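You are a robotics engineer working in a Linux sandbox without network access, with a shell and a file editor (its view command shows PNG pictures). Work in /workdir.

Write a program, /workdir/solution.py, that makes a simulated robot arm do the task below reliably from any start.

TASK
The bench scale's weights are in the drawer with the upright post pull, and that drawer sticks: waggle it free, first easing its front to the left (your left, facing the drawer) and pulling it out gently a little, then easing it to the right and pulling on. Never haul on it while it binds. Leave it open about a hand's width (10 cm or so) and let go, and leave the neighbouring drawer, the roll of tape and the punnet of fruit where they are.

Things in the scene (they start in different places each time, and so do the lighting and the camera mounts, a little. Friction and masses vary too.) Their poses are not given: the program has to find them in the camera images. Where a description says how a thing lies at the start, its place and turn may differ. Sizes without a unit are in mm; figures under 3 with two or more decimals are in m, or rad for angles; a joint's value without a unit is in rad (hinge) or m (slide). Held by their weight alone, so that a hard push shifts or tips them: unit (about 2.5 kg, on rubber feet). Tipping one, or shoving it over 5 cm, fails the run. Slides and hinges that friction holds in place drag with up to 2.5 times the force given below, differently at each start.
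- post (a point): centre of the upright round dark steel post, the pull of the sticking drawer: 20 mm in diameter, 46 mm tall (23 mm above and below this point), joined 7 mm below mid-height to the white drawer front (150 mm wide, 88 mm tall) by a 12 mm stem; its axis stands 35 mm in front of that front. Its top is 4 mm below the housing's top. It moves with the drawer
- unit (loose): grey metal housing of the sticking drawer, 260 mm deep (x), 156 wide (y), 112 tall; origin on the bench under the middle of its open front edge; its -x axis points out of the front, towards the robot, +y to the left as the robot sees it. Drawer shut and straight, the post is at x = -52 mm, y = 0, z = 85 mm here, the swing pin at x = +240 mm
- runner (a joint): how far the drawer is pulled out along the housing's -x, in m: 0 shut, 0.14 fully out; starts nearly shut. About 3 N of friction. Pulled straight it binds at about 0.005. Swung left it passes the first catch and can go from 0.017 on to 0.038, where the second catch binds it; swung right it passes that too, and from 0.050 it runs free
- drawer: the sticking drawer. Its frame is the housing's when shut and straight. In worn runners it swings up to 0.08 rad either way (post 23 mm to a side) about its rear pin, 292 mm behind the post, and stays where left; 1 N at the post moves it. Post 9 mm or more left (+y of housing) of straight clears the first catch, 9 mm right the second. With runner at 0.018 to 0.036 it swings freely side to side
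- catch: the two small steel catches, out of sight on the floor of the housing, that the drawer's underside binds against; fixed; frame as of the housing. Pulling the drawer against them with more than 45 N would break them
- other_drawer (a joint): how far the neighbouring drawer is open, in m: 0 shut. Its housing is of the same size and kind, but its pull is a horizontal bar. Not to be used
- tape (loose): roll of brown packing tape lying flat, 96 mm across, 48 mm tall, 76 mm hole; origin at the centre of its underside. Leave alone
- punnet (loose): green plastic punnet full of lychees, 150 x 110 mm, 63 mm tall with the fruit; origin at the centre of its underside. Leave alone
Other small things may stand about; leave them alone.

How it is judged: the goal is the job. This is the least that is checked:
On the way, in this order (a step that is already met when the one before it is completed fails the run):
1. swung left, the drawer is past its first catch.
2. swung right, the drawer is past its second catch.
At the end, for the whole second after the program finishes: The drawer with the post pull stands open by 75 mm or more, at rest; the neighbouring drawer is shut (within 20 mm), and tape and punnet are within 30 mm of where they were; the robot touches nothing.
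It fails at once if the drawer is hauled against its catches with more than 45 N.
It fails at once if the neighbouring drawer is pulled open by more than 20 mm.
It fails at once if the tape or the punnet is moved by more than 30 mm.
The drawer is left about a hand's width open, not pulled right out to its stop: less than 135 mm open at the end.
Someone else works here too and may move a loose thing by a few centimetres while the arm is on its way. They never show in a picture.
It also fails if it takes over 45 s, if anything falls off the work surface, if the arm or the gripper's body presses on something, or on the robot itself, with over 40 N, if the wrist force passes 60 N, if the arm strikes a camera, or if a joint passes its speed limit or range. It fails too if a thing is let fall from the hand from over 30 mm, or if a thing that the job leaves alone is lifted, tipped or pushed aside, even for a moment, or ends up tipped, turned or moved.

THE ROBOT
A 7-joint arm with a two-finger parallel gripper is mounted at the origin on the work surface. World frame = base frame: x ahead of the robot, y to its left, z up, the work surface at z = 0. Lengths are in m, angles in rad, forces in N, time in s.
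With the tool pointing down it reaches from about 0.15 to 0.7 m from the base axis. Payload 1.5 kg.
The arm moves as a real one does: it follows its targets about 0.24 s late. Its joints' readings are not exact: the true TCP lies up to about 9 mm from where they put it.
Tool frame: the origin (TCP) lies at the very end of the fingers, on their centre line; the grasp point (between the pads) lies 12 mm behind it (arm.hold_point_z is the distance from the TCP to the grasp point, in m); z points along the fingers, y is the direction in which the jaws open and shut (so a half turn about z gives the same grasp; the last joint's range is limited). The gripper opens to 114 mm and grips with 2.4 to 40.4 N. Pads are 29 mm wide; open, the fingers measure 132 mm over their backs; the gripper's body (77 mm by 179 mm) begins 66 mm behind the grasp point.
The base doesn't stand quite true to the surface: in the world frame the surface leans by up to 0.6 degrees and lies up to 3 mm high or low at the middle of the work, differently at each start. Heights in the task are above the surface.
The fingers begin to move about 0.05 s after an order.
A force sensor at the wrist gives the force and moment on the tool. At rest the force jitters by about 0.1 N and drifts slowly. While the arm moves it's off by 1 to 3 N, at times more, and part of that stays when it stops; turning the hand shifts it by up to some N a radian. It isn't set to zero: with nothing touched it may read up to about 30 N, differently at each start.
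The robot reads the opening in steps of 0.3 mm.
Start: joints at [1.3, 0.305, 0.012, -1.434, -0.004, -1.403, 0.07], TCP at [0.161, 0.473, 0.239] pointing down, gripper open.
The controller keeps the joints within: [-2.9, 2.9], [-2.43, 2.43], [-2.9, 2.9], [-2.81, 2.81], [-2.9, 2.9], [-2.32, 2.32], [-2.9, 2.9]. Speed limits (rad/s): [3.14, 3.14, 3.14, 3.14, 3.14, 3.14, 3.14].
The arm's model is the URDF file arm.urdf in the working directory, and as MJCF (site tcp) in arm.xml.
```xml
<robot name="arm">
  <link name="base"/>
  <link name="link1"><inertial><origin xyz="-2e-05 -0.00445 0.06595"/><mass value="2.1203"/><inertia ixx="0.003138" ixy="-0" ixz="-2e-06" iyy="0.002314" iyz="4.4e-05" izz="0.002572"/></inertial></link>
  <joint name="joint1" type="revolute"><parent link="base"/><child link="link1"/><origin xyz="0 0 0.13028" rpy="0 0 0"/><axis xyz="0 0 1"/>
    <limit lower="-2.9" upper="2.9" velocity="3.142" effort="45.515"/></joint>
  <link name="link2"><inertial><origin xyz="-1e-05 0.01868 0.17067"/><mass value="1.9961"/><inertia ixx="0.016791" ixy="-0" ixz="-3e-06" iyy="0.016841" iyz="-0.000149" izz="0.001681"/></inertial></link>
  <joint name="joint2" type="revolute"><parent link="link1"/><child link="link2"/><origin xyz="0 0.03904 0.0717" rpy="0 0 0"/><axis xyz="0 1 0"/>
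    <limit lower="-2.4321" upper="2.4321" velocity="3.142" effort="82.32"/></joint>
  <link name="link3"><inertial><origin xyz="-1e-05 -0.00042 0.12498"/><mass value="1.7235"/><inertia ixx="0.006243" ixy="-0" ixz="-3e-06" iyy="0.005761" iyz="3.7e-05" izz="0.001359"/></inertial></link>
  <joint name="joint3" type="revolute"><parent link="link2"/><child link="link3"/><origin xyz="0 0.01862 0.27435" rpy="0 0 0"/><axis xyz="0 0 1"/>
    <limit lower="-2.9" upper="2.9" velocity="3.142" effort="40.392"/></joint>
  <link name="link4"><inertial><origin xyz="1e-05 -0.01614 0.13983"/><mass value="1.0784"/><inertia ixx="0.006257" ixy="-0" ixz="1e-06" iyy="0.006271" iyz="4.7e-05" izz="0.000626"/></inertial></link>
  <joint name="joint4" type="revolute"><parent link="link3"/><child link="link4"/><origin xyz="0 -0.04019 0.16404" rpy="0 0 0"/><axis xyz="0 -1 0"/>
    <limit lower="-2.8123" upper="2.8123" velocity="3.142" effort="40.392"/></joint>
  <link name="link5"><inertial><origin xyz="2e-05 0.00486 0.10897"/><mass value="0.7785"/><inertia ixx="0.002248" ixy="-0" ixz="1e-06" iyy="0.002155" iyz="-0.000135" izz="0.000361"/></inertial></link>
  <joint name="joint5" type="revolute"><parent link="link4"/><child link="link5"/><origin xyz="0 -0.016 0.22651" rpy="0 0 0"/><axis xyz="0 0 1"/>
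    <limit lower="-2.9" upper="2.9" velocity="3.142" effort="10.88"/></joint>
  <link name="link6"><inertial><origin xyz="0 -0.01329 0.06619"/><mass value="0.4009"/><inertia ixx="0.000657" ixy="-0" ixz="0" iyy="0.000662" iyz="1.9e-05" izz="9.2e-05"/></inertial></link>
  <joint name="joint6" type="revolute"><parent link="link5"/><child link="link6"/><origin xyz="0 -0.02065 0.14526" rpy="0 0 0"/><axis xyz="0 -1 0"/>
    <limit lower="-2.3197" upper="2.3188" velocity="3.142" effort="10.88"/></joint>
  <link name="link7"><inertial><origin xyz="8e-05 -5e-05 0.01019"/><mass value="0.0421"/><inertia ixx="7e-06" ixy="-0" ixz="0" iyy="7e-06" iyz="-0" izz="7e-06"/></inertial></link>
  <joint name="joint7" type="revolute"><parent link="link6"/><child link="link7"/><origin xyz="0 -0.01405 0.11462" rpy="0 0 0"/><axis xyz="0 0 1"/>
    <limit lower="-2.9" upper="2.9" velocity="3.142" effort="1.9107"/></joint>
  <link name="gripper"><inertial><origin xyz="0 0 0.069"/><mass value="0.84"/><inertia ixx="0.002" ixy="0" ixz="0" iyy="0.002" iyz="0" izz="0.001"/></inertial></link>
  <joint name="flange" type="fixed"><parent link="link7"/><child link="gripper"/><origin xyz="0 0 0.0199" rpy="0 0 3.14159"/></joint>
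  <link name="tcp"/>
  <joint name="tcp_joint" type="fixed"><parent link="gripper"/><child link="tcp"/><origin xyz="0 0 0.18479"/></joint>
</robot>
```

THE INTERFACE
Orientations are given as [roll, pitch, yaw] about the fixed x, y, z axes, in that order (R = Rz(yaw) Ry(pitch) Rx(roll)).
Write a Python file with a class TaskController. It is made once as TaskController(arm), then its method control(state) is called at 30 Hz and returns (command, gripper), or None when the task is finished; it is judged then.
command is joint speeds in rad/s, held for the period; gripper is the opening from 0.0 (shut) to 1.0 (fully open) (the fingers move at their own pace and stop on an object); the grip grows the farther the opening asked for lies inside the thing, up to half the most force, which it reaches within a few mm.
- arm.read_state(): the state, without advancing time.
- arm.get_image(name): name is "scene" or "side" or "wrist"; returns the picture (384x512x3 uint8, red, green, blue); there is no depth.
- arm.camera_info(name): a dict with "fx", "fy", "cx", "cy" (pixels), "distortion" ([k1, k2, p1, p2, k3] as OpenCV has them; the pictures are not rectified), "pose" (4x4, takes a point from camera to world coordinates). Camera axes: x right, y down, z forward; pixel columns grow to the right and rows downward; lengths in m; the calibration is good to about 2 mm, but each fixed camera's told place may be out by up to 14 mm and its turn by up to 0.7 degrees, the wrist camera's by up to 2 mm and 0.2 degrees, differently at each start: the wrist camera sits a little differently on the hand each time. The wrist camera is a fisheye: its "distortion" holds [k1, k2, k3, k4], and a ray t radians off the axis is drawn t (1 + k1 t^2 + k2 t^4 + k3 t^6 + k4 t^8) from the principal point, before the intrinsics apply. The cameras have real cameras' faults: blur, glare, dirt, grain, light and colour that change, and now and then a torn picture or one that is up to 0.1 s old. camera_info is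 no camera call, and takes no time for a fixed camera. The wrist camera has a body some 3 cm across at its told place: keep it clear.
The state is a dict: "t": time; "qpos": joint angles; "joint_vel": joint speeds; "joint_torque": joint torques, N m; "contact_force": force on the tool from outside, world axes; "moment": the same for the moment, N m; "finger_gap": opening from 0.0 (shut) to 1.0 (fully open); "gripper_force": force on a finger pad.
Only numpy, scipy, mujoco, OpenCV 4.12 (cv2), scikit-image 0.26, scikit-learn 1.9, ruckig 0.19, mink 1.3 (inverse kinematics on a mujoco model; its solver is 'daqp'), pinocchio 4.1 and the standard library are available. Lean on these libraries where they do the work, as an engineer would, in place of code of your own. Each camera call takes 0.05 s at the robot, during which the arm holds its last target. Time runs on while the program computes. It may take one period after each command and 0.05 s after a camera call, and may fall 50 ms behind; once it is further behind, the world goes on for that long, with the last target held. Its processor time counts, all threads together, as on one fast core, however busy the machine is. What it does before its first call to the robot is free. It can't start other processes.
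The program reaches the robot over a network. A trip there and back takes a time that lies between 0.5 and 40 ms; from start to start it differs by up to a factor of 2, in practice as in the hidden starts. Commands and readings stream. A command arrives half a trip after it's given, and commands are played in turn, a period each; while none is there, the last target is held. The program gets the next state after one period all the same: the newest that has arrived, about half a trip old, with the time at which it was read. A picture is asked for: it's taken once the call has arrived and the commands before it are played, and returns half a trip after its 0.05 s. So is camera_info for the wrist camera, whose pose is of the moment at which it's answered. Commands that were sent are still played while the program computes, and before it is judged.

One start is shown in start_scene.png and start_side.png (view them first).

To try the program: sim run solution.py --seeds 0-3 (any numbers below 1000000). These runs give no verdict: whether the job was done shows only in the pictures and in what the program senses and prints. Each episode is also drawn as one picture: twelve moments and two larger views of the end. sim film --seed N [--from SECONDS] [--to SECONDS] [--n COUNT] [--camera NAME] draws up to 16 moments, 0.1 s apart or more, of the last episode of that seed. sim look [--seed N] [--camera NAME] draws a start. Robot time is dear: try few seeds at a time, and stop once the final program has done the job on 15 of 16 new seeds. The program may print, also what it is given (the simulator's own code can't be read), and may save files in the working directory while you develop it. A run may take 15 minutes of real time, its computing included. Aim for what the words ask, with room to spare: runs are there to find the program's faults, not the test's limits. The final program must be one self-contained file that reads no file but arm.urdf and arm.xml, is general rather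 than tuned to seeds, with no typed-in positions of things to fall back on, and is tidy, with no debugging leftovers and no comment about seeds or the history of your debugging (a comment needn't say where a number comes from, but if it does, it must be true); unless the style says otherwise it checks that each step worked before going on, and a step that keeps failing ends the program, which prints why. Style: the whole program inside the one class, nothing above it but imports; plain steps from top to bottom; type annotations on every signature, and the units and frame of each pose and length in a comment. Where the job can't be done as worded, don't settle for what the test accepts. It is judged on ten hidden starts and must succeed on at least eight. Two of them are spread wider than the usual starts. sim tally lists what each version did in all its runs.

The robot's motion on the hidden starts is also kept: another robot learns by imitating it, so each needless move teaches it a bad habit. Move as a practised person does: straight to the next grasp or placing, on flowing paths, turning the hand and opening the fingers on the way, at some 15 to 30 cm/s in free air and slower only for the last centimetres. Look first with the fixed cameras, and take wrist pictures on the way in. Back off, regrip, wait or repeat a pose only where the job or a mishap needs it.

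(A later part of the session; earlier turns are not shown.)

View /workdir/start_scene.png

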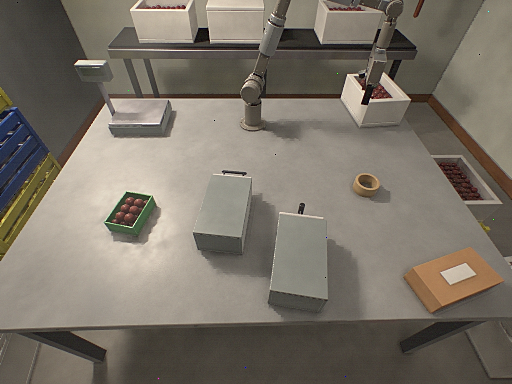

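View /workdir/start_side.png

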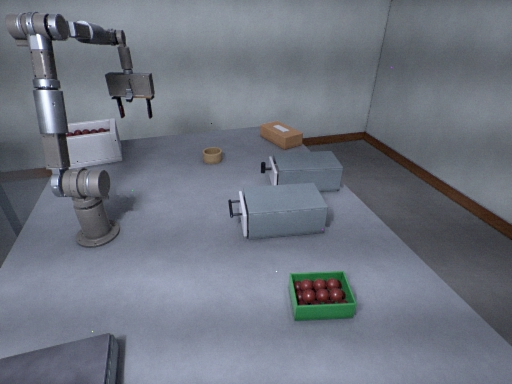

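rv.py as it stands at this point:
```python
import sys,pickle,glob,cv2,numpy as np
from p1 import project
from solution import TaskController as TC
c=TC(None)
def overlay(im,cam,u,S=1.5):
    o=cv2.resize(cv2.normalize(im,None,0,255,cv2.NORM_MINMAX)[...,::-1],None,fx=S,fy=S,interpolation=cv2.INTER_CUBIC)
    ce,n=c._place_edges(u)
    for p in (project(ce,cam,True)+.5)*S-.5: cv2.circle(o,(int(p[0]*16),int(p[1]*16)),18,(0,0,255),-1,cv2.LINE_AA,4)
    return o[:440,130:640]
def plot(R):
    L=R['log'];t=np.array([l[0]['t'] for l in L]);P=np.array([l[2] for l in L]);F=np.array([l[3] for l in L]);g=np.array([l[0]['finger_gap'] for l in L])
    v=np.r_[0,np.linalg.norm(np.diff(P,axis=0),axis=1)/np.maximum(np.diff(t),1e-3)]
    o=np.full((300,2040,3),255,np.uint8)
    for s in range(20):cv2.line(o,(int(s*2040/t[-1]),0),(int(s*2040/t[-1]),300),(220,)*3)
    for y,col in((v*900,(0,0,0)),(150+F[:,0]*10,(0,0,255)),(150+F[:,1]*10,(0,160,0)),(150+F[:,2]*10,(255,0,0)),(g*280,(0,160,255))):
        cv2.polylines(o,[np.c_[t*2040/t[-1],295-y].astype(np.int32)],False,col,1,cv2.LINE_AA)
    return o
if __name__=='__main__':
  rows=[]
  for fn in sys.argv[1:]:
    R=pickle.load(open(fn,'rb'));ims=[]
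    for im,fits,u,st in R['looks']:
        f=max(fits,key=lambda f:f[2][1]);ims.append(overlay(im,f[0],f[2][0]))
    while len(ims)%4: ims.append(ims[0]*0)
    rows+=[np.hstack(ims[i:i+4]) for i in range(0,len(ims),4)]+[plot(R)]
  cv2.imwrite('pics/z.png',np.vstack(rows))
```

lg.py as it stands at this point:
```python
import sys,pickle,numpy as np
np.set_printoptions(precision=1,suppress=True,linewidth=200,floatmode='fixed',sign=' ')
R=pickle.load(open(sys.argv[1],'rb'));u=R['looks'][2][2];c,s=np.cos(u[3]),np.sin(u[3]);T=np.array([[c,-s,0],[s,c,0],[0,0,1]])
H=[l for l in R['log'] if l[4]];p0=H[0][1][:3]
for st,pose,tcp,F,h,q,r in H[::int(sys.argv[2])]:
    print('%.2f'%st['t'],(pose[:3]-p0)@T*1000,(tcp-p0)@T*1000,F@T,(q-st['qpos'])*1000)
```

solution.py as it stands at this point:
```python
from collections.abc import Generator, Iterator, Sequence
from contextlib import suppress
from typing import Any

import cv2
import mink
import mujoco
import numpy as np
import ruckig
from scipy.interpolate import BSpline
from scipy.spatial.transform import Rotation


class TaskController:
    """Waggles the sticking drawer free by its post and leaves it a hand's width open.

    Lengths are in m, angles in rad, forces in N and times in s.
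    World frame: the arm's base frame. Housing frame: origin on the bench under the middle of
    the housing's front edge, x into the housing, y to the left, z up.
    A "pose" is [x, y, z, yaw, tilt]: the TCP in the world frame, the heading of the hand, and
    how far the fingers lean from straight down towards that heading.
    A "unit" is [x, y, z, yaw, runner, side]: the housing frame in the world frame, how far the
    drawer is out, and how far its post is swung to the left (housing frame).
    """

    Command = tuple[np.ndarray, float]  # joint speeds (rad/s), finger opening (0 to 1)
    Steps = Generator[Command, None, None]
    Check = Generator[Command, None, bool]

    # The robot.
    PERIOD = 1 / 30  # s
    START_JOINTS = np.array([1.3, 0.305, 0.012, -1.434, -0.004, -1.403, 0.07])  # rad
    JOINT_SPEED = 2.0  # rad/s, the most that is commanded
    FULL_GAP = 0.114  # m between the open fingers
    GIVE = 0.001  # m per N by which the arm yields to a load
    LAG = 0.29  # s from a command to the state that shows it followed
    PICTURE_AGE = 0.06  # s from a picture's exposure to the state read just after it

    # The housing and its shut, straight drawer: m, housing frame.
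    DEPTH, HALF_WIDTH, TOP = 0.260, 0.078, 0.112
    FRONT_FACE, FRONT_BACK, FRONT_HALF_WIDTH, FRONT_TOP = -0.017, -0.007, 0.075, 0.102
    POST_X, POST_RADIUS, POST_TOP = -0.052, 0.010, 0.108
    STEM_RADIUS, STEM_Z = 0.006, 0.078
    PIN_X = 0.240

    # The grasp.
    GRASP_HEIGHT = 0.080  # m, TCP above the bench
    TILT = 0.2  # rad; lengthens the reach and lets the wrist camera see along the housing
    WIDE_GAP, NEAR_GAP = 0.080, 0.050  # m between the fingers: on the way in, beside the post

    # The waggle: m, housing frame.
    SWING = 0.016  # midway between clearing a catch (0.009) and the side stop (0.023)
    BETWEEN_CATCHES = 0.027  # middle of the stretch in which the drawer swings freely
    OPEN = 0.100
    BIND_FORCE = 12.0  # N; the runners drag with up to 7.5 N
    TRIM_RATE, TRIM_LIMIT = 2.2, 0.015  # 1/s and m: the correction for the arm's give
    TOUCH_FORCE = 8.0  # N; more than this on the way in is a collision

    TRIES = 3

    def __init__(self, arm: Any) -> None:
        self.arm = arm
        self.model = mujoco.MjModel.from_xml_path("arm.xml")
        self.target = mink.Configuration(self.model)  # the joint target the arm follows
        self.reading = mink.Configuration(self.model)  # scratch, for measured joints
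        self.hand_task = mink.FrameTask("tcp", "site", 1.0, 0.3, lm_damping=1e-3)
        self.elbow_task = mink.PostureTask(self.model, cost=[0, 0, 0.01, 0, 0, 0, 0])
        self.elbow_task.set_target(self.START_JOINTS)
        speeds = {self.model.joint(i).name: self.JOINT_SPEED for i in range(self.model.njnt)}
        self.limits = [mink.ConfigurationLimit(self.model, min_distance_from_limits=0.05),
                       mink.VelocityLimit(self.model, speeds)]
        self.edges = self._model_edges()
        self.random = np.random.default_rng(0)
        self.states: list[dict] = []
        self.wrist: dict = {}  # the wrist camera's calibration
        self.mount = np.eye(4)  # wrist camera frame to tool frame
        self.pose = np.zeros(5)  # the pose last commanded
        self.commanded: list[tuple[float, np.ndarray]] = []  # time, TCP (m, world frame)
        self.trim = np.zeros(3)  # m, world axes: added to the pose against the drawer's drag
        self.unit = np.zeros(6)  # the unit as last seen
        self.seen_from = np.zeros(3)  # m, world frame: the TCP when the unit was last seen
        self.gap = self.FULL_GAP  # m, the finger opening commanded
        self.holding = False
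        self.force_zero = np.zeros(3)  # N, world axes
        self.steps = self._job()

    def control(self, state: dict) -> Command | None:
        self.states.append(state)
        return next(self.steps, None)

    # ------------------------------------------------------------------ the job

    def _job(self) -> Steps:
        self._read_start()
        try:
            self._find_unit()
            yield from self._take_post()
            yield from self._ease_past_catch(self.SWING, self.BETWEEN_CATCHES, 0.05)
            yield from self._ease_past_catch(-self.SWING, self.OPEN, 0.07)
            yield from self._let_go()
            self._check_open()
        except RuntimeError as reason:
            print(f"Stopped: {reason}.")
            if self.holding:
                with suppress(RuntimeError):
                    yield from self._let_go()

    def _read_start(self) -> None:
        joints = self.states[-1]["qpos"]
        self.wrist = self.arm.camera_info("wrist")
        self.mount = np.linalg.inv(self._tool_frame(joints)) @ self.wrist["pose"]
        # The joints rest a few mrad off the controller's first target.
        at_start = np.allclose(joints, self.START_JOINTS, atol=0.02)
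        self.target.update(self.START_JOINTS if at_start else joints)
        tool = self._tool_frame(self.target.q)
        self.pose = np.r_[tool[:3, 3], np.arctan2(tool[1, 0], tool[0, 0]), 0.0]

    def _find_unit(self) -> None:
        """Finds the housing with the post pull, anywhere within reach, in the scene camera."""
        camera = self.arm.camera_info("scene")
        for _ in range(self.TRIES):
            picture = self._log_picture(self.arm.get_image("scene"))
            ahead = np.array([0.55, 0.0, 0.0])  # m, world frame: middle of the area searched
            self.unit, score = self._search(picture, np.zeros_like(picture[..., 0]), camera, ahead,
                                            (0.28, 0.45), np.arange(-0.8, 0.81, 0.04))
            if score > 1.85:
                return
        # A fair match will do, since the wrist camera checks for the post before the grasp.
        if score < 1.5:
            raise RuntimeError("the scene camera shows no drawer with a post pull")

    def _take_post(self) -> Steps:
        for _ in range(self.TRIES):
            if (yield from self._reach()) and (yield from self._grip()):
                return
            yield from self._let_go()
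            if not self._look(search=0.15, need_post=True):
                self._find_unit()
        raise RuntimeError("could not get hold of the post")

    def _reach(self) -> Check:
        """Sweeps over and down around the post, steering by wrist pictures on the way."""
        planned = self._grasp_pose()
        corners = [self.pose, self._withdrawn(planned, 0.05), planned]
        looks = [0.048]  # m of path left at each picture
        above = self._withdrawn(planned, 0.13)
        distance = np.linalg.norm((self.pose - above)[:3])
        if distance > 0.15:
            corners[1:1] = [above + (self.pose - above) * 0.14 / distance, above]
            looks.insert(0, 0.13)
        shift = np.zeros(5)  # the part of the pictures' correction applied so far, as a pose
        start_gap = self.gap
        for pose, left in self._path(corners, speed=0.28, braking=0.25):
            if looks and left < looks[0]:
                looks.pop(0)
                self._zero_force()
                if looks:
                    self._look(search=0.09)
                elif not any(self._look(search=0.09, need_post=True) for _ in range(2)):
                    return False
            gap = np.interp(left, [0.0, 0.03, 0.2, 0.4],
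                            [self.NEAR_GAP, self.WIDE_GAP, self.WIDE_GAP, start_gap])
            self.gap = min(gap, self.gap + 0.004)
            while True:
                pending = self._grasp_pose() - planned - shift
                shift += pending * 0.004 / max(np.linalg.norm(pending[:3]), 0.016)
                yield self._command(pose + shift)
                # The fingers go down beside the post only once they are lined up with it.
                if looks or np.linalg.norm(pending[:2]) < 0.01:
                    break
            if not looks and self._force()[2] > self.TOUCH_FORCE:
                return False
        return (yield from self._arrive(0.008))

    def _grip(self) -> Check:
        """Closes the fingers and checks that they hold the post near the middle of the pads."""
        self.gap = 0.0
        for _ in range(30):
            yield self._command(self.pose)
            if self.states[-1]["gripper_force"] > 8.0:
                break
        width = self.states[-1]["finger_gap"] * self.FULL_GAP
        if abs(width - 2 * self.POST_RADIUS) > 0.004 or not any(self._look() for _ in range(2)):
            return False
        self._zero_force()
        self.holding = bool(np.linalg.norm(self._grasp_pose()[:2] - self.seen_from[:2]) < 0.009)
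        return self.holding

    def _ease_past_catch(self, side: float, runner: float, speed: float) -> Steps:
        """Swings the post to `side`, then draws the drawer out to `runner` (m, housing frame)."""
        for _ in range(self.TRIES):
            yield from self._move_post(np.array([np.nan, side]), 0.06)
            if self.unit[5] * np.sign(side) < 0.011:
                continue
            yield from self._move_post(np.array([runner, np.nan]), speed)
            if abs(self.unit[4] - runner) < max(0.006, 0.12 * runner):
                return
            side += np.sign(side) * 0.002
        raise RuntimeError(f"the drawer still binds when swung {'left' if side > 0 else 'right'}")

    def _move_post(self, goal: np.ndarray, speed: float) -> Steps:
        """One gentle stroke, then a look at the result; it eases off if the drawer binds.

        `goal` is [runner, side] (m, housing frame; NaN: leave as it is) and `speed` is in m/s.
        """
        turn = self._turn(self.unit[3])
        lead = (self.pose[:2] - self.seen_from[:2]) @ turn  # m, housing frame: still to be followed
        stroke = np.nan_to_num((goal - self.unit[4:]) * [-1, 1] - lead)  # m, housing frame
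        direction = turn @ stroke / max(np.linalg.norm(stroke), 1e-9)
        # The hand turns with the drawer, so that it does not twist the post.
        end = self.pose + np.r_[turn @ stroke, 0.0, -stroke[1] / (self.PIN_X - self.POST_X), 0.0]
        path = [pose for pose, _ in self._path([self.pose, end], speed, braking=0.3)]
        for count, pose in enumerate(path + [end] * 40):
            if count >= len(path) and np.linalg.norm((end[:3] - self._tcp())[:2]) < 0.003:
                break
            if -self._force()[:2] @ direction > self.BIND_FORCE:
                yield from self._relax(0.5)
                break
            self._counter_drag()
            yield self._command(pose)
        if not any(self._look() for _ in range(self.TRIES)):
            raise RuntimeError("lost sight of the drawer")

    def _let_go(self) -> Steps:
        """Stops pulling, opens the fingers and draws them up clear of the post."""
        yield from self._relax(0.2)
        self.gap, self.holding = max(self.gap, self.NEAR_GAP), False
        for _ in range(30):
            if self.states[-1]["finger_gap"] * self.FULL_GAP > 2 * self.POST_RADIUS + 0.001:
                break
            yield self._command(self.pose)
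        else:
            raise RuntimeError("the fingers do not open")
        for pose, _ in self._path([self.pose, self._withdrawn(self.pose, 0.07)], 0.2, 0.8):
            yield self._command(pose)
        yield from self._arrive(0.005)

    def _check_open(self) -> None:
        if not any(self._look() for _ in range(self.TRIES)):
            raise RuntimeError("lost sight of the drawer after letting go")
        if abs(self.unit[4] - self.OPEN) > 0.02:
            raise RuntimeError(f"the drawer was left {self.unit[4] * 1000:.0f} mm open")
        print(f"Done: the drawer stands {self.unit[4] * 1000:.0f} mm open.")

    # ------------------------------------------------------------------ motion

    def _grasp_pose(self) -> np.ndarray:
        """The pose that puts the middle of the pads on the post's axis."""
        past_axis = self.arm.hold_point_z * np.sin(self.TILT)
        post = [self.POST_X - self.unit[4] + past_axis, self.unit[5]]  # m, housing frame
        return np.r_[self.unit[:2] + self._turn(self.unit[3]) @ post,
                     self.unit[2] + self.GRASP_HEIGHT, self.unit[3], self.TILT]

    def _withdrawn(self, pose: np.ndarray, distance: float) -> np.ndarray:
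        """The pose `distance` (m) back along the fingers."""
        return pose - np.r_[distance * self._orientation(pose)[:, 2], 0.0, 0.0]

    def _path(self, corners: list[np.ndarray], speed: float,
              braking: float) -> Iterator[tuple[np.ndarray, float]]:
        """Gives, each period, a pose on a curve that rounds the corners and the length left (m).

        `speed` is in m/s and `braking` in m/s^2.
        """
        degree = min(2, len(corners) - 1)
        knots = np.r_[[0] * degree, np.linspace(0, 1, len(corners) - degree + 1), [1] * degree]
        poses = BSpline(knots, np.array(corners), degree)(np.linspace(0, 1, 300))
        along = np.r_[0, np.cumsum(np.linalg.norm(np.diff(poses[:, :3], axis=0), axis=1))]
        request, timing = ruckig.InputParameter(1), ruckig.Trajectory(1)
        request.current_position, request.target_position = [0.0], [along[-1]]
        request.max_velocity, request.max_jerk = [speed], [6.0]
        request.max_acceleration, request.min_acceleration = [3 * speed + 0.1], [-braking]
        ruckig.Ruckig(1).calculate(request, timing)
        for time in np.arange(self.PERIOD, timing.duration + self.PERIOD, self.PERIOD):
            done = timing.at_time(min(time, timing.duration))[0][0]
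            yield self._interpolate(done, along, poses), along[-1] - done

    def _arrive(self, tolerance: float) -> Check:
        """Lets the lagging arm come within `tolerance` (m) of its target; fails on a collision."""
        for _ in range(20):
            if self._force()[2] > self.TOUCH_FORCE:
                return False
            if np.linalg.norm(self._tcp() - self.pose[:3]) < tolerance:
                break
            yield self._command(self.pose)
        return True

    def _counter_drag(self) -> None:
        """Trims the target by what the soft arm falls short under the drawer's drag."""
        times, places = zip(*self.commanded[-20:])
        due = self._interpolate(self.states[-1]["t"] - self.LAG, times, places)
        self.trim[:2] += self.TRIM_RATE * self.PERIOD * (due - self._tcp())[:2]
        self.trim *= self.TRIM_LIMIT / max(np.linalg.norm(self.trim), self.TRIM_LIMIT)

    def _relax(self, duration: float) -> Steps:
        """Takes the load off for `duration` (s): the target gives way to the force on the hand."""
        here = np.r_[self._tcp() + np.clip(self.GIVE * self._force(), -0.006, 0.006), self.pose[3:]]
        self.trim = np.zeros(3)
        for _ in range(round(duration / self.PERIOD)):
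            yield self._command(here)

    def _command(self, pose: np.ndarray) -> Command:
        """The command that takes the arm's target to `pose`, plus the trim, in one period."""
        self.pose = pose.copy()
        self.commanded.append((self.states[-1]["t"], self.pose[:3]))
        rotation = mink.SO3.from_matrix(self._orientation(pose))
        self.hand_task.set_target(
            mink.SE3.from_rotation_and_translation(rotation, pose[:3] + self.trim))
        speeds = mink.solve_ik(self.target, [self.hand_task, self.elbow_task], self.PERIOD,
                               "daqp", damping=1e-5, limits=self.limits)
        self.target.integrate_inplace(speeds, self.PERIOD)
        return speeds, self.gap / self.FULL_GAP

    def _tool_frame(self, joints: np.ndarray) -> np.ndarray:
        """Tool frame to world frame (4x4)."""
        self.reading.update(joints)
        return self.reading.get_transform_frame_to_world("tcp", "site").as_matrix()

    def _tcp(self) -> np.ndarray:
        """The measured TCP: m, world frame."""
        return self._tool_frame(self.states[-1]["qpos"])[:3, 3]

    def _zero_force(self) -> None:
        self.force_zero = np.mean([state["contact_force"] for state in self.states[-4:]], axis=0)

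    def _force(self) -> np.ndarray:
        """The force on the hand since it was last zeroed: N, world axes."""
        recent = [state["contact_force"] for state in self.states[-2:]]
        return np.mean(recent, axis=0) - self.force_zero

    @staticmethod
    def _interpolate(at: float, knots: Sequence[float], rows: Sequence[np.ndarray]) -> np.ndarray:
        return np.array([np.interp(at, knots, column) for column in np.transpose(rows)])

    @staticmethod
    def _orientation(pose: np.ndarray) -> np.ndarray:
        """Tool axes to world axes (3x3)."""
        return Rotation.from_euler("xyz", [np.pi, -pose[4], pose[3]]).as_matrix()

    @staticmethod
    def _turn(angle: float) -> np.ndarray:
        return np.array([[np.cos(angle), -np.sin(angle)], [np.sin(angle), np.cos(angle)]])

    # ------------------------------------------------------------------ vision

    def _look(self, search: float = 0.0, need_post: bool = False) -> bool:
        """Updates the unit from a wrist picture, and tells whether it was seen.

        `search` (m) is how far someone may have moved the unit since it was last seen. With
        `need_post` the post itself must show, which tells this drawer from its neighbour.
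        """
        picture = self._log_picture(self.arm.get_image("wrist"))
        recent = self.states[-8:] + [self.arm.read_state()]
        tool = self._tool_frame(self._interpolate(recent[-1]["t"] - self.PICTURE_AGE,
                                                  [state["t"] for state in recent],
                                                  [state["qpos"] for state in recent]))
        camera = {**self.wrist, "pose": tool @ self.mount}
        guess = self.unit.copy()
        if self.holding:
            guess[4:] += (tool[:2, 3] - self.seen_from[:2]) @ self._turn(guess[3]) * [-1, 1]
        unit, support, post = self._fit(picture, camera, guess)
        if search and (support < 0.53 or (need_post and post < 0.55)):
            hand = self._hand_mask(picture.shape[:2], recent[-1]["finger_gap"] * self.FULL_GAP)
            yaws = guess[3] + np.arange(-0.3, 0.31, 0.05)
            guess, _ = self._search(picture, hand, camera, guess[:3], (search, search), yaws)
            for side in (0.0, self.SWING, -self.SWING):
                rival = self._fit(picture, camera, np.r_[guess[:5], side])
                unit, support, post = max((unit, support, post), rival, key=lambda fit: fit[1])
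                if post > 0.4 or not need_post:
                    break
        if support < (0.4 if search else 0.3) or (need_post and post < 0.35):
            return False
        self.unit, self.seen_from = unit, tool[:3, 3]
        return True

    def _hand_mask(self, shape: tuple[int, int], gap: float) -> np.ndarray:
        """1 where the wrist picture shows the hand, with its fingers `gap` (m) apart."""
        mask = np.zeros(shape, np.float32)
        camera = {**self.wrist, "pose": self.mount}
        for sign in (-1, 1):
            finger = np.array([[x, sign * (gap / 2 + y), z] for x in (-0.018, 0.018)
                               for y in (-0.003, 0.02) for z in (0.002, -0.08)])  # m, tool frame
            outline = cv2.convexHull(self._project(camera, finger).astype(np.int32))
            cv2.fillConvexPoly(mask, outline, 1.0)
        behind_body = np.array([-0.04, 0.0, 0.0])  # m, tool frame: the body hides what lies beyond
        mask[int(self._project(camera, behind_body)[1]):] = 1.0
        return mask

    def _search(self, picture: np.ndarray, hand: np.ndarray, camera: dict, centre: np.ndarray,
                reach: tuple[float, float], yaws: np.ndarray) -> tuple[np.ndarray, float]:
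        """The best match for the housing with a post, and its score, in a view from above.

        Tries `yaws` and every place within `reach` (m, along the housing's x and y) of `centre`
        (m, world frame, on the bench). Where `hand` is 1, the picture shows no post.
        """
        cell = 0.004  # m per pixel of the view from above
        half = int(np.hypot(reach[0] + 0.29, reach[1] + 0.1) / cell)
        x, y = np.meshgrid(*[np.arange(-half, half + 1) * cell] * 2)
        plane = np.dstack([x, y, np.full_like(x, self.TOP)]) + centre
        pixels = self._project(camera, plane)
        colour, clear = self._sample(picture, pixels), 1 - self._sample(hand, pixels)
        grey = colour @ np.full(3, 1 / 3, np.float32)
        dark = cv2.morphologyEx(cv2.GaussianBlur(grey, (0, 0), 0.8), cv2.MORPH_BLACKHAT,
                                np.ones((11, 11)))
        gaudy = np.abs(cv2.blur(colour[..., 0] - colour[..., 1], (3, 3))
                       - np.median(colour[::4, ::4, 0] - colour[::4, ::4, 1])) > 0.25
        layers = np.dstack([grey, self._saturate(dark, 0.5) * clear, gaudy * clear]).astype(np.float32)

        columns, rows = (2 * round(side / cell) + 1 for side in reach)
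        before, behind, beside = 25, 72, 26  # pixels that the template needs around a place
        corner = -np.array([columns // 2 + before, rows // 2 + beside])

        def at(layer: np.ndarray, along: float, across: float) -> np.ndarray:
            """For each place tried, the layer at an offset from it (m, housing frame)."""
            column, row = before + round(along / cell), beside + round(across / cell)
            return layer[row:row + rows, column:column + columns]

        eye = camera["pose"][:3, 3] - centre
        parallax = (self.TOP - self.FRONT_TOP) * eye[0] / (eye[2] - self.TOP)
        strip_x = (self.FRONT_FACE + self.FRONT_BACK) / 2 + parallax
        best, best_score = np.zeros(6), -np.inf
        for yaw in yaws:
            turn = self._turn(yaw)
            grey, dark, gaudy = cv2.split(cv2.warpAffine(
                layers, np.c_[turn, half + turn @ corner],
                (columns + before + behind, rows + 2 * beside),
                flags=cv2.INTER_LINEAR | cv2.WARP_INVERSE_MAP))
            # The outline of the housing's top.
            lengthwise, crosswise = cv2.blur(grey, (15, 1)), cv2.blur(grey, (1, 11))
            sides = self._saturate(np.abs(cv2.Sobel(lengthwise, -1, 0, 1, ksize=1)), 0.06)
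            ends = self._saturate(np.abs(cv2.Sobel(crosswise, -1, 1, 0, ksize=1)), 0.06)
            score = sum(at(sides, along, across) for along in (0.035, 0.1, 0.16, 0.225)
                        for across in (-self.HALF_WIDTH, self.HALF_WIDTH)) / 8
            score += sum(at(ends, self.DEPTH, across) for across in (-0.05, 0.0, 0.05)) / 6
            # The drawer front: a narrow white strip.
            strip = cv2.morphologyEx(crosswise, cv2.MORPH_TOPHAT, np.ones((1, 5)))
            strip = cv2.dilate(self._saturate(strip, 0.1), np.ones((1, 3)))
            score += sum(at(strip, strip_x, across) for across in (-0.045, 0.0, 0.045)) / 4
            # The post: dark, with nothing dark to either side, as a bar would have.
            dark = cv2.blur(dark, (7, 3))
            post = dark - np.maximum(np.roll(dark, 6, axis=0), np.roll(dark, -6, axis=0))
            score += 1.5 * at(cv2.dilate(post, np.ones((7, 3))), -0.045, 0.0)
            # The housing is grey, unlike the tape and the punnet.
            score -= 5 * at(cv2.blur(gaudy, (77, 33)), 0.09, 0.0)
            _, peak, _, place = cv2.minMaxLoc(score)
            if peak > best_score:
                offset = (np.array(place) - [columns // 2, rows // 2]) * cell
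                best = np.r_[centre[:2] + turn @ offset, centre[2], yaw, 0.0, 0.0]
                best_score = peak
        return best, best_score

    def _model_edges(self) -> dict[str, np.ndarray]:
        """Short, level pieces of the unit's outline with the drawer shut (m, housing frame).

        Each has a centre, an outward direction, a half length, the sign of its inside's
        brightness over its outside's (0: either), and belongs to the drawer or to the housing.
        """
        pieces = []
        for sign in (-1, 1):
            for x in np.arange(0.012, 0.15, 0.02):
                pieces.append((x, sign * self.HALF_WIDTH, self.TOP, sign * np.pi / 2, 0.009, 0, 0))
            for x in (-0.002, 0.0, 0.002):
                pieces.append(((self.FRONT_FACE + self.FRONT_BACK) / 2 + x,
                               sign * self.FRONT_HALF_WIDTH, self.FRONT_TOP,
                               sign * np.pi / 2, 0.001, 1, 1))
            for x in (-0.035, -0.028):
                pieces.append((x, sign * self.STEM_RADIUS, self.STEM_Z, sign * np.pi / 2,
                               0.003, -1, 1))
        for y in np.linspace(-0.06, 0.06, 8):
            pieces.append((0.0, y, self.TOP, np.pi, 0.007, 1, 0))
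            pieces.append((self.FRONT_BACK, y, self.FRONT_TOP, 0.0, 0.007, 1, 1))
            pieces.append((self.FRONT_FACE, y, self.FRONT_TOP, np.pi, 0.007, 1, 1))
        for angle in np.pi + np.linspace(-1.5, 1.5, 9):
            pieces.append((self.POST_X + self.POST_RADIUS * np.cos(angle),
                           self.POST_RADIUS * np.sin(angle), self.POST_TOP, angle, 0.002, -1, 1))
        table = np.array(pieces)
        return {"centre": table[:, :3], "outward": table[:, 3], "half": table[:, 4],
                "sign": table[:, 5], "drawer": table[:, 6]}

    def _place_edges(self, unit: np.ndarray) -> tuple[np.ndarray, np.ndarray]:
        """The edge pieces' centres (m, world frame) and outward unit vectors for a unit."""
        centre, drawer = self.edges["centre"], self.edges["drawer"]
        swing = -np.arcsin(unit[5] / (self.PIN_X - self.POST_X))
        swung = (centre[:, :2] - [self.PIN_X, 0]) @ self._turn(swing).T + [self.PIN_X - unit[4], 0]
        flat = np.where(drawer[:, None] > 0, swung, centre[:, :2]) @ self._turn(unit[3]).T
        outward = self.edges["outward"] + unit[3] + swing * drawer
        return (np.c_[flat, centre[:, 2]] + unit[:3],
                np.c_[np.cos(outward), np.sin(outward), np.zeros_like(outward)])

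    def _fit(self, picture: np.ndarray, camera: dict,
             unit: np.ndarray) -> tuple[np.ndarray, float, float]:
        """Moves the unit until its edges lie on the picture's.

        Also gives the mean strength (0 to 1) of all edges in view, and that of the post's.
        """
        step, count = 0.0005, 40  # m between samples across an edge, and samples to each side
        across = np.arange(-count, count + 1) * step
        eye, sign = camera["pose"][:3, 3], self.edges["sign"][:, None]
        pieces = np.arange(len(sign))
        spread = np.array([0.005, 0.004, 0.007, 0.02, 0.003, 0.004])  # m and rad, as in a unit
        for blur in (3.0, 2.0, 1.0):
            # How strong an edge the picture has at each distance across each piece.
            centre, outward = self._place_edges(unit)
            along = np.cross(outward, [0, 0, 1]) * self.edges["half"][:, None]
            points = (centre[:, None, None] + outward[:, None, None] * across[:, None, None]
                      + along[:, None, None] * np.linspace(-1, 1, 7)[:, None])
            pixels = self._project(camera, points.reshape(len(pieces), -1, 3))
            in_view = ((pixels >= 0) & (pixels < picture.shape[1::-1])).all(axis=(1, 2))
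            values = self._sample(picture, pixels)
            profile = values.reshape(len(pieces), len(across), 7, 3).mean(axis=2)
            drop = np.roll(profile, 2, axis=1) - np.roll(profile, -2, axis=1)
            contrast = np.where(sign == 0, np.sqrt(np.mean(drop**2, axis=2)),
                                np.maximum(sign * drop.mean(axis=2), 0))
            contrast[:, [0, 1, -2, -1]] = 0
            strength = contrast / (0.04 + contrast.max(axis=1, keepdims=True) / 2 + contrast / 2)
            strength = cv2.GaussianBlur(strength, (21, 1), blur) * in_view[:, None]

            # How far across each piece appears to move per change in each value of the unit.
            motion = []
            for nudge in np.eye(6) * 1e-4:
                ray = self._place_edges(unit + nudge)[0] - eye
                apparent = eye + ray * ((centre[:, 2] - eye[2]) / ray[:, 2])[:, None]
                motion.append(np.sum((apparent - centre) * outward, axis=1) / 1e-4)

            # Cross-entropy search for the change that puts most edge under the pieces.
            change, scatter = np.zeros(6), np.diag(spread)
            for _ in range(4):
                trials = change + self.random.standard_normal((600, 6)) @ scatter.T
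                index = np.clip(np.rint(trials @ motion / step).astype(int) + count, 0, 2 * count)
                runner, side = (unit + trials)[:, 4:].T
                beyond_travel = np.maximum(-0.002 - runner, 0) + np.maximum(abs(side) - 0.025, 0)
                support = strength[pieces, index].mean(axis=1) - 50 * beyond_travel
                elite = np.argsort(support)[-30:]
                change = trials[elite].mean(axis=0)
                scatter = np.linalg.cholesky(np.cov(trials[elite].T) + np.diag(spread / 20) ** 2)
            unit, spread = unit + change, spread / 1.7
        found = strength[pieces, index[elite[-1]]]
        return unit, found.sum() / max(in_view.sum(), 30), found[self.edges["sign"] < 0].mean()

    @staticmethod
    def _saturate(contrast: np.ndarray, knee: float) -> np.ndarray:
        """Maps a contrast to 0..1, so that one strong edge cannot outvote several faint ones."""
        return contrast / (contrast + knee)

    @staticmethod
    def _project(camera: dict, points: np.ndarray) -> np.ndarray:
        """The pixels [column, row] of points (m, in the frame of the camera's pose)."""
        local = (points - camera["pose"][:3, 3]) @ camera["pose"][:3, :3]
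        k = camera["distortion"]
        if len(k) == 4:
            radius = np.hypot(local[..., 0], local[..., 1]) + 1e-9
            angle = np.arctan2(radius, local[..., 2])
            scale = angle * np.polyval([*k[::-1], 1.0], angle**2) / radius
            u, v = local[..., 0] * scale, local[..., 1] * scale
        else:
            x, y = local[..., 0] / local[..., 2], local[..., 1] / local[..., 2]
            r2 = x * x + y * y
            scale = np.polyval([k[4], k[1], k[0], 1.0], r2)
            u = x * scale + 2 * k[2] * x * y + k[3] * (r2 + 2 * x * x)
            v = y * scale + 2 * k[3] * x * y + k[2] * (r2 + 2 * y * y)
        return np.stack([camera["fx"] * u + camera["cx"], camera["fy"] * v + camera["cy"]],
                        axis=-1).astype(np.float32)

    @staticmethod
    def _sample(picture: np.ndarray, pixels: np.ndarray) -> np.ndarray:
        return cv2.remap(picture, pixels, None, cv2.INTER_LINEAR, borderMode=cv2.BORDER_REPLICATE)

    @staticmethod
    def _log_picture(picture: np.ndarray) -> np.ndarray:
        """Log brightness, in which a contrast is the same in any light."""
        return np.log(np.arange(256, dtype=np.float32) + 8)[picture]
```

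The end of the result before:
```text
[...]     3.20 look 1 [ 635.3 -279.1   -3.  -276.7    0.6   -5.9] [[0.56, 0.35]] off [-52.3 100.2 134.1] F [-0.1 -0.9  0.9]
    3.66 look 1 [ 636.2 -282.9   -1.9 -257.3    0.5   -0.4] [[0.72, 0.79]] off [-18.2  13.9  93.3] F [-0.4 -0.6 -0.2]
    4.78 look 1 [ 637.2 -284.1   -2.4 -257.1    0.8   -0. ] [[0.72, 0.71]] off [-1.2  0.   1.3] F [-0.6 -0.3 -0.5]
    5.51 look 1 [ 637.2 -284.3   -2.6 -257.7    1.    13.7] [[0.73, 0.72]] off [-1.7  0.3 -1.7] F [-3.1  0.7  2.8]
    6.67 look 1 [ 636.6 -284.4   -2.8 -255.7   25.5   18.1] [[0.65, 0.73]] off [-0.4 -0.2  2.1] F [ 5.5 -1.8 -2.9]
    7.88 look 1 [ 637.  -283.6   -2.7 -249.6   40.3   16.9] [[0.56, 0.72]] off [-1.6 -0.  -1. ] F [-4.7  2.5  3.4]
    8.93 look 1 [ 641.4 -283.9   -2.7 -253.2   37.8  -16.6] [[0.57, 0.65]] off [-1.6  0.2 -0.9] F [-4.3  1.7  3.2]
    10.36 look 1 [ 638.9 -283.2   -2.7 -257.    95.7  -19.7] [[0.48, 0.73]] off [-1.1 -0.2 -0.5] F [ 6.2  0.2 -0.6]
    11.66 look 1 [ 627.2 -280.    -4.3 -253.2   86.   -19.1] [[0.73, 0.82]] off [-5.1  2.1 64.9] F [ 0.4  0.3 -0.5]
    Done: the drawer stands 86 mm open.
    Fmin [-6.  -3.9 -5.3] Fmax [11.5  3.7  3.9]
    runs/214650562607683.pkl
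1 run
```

```bash
cd /workdir; python rv.py runs/214650562607683.pkl; python lg.py runs/214650562607683.pkl 2 | sed -n 26,48p
```

View /workdir/pics/z.png

```text
6.58 [-26.8  15.2   0.0] [-22.7  16.8   1.2] [ 5.8 -0.7 -2.6] [ -5.7  -9.0  -0.8 -16.2   1.1  -7.5  -8.1]
6.64 [-26.8  15.2   0.0] [-23.9  16.7   1.2] [ 5.9 -0.6 -2.9] [ -5.7  -7.5  -0.8 -13.6   0.8  -8.5  -8.0]
6.78 [-27.0  15.2   0.0] [-25.7  16.7   1.2] [ 5.8 -0.4 -2.8] [ -5.4  -5.0  -1.0  -9.3   0.2 -10.1  -7.4]
6.84 [-28.6  15.2   0.0] [-26.3  16.7   1.2] [ 5.9 -0.2 -2.6] [ -5.7  -6.9  -1.2 -12.6   0.3  -8.7  -7.9]
6.91 [-31.5  15.2   0.0] [-26.8  16.6   1.2] [ 5.9 -0.2 -2.6] [ -6.4 -11.5  -1.4 -20.4   0.4  -5.7  -8.7]
6.97 [-35.7  15.2   0.0] [-27.4  16.6   1.1] [ 6.1 -0.1 -2.4] [ -7.3 -18.1  -1.6 -31.4   0.7  -1.5  -9.8]
7.04 [-40.4  15.2   0.0] [-28.6  16.6   1.2] [ 6.3  0.4 -2.9] [ -8.2 -24.1  -1.8 -41.4   0.8   2.1 -10.9]
7.11 [-45.0  15.2   0.0] [-30.6  16.6   1.2] [ 6.5  0.4 -2.8] [ -9.0 -28.2  -1.9 -48.2   0.8   4.5 -11.6]
7.17 [-49.7  15.2   0.0] [-33.4  16.6   1.2] [ 6.4  0.7 -2.9] [ -9.5 -30.7  -2.0 -52.2   0.8   5.9 -12.1]
7.24 [-54.4  15.2   0.0] [-36.8  16.5   1.2] [ 6.2  0.0 -3.0] [-10.0 -32.1  -2.0 -54.5   0.9   6.7 -12.4]
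7.31 [-59.0  15.2   0.0] [-37.8  16.4   1.9] [10.4 -0.2 -5.2] [-10.6 -34.2  -2.5 -58.1   1.0   0.4 -12.8]
7.38 [-34.1  14.5  -2.6] [-40.9  16.7   2.2] [12.1 -0.8 -4.9] [-45.0  14.3  64.1  12.2 -49.7 -14.1  43.6]
7.44 [-34.1  14.5  -2.6] [-46.2  17.0   2.1] [ 9.2 -0.8 -4.2] [  0.0  40.6   0.0  57.6  -5.1 -38.0   7.2]
7.51 [-34.1  14.5  -2.6] [-48.6  17.1   1.3] [ 3.7 -0.7 -1.5] [  7.0  42.1  -9.3  60.4   1.0 -32.2   2.6]
7.58 [-34.1  14.5  -2.6] [-48.9  16.7   0.7] [ 0.7  1.0  0.5] [  8.8  35.7 -11.0  49.2   2.3 -15.4   0.8]
7.64 [-34.1  14.5  -2.6] [-48.8  16.7  -1.1] [-5.3  1.3  3.0] [ 7.4 26.9 -9.7 37.7  2.7 -0.7  0.3]
7.71 [-34.1  14.5  -2.6] [-45.4  15.9  -1.9] [-5.6  1.6  3.0] [ 5.7 19.1 -7.4 27.5  2.9  1.0  1.0]
7.78 [-34.1  14.5  -2.6] [-42.4  15.7  -1.6] [-4.4  1.2  3.1] [ 4.1 14.2 -5.7 19.0  2.2  2.9  1.2]
7.84 [-34.1  14.5  -2.6] [-41.0  15.7  -1.8] [-5.2  1.2  3.2] [ 2.9 11.0 -4.4 14.1  1.4  4.8  1.3]
7.97 [-34.1  14.2  -2.6] [-39.5  15.7  -1.8] [-5.2  1.3  3.4] [ 0.8  9.9 -3.0 12.5  1.0  5.1 -0.6]
8.03 [-34.1  12.7  -2.6] [-39.2  15.7  -1.8] [-5.2  1.5  3.4] [ -3.0  11.2  -2.5  15.0   2.8   3.9 -10.0]
8.10 [-34.1  10.1  -2.6] [-38.8  15.7  -1.8] [-5.2  1.5  3.2] [ -9.2  12.9  -2.1  18.3   6.3   2.2 -27.2]
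8.17 [-34.1   6.3  -2.6] [-38.3  15.7  -1.8] [-5.4  1.5  3.4] [-17.7  14.7  -1.9  21.8  11.1   0.1 -49.8]
```

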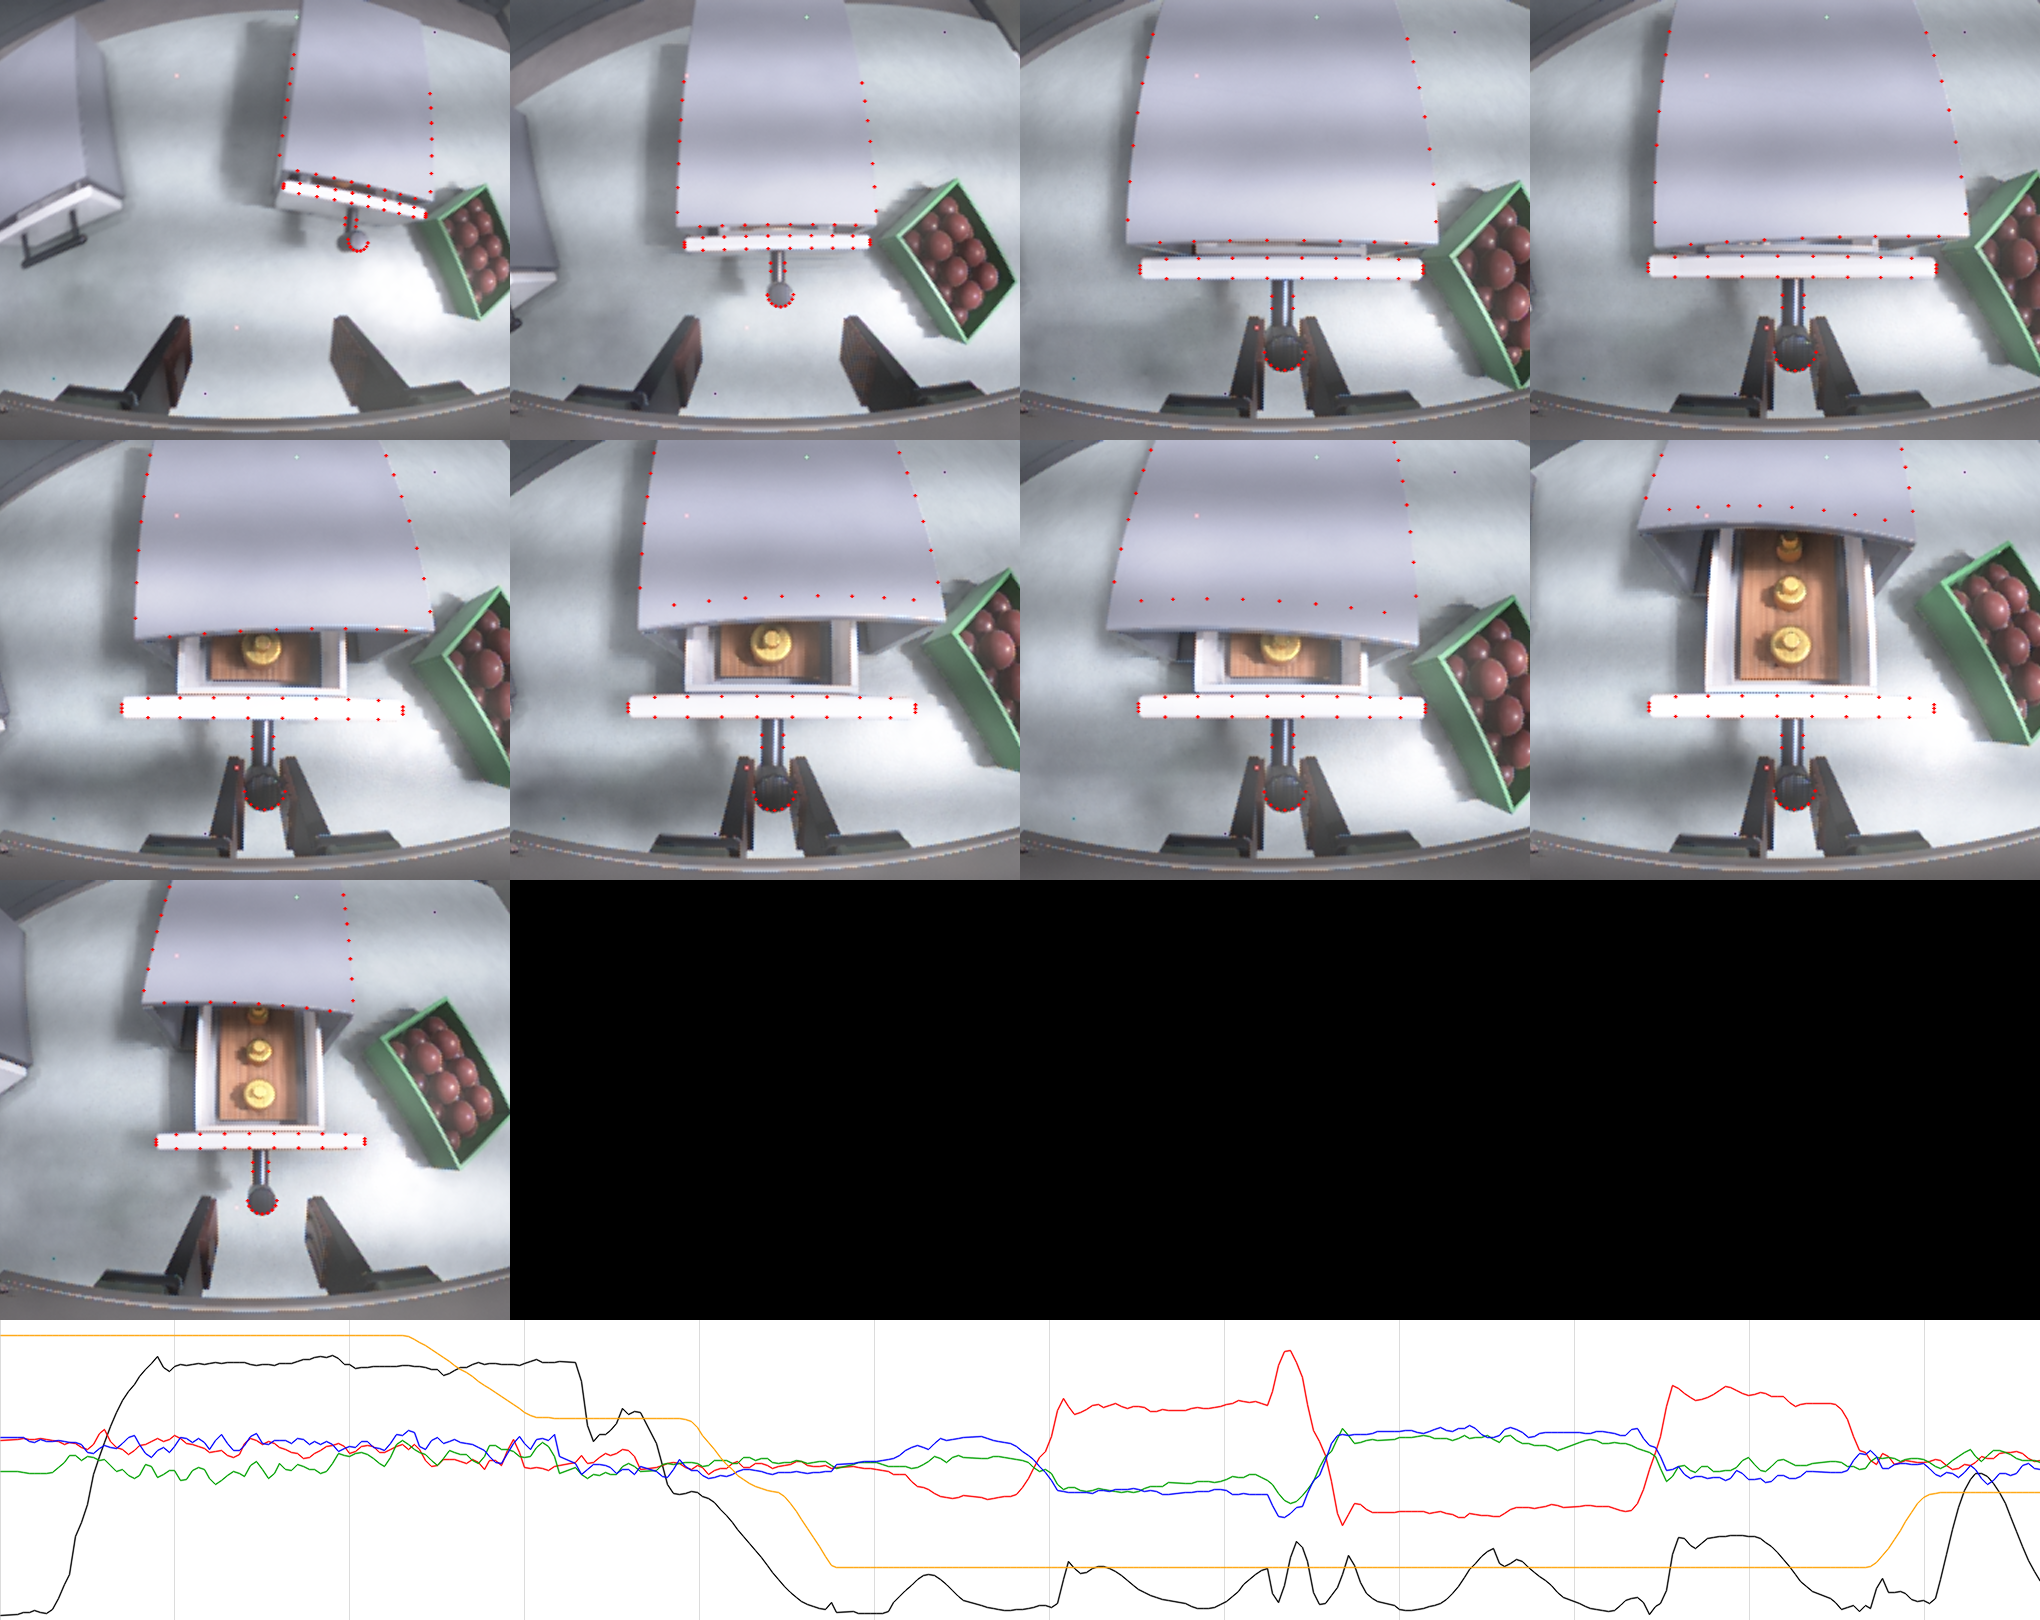

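```bash
cd /workdir; python - <<'E'
s=open('solution.py').read()
def rep(a,b):
    global s
    assert a in s,a
    s=s.replace(a,b)
rep('''        spread = np.array([0.005, 0.004, 0.007, 0.02, 0.003, 0.004])  # m and rad, as in a unit
''','''        # The changes searched, one per column (m and rad, as in a unit). The runner changes by
        # the housing moving while the drawer stays, which a pull on a held drawer may bring about.
        moves = np.diag([0.005, 0.004, 0.007, 0.02, 0.008 if self.holding else 0.003, 0.004])
        moves[:2, 4] = self._turn(unit[3]) @ [moves[4, 4], 0.0]
''')
rep("change, scatter = np.zeros(6), np.diag(spread)","change, scatter = np.zeros(6), moves")
rep("+ np.diag(spread / 20) ** 2)","+ moves @ moves.T / 400)")
rep("unit, spread = unit + change, spread / 1.7","unit, moves = unit + change, moves / 1.7")
rep("BIND_FORCE = 12.0","BIND_FORCE = 11.0")
rep("BETWEEN_CATCHES = 0.027  # middle of the stretch in which the drawer swings freely","BETWEEN_CATCHES = 0.026  # the drawer swings freely from 0.018 to 0.036")
rep('''        self.trim = np.zeros(3)
        for _ in range(round(duration / self.PERIOD)):
''','''        excess = self.pose[:3] + self.trim - here[:3]
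        for count in range(round(duration / self.PERIOD)):
            self.trim = excess * max(2 - count, 0) / 3
''')
open('solution.py','w').write(s)
E
cat > t6.py <<'E'
from rv import *
np.set_printoptions(precision=1,suppress=True,linewidth=200)
for fn in sorted(glob.glob('runs/*'))[3:]:
    R=pickle.load(open(fn,'rb'));o=[]
    for im,fits,u,st in R['looks']:
        c.holding=st['gripper_force']>5
        f=max(fits,key=lambda f:f[2][1]);L=c._log_picture(im)
        U=np.array([c._fit(L,f[0],f[1])[0] for i in range(4)])
        o.append(('H' if c.holding else '')+'%.1f'%(np.abs(U-f[2][0])[:,[0,1,4,5]].max()*1000))
    print(fn[-10:],*o)
E
OMP_NUM_THREADS=1 python t6.py
```

```text
397717.pkl 0.3 0.2 H1.0 H0.2 H0.2 H0.9 H1.0
089533.pkl 0.7 0.3 H0.3 H0.4 H0.3 H0.3 H0.9
791092.pkl 0.3 0.4 H0.7 H0.5 H0.1 H0.2 H0.2
658347.pkl 0.2 0.4 H0.1 H0.4 H0.3 H0.4 H0.6 H0.5 H0.1
184259.pkl 0.2 0.1 H0.3 H0.3 H0.2 H0.4 H1.1
771832.pkl 4.1 0.3 H0.2 H0.1 H0.1 H0.4 H0.2 H0.4
936009.pkl 0.5 0.1 H0.2 H0.2 H0.4 H0.2 H0.8
225820.pkl 1.8 0.6 H0.4 H0.6 H0.4 H0.2 H0.2 H0.3 H0.4 H0.7
779955.pkl 4.1 0.4 H0.5 H0.2 H0.1 H0.2 H0.2
812192.pkl 0.3 0.3 H0.2 H0.6 H0.5 H0.5 H0.4
639367.pkl 1.1 0.3 H0.1 H1.3 H0.5 H0.3 H0.8
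888628.pkl 0.3 0.2 H0.2 H0.4 H0.1 H0.2 H0.2
713353.pkl 0.2 H0.6 H0.2 H0.3 H0.3 H0.6 0.4
791466.pkl 1.0 29.5 0.3 0.2 0.4 H0.1 H0.1 H0.3 H0.1 H0.7 0.4
861895.pkl 1.8 30.1 0.3 H0.2 H0.4 H0.2 H0.3 H0.5 0.3
518553.pkl 0.3 0.3 2.3 H0.2 H0.2 H1.2 H0.3 H0.3 0.9
457307.pkl 0.9 1.2 0.2 H0.3 H0.2 H0.2 H0.4 0.3
007139.pkl 0.3 0.1 0.1 0.1 2.8 0.3 H0.3 H0.2 H0.3 H0.2 H0.5 0.5
294404.pkl 0.1 29.6 0.9 0.1 H0.1 H0.2 H0.5 H0.3 H0.8 0.5
729265.pkl 0.3 30.1 0.1 0.1 H0.3 H0.4 H0.2 H0.3 H0.5 0.3
877706.pkl 0.2 23.0 4.6 0.2 H0.2 H0.2 H1.0 H0.2 H0.5 0.5
607683.pkl 5.6 0.4 H0.1 H0.2 H0.2 H11.0 H15.3 H12.3 0.3
```

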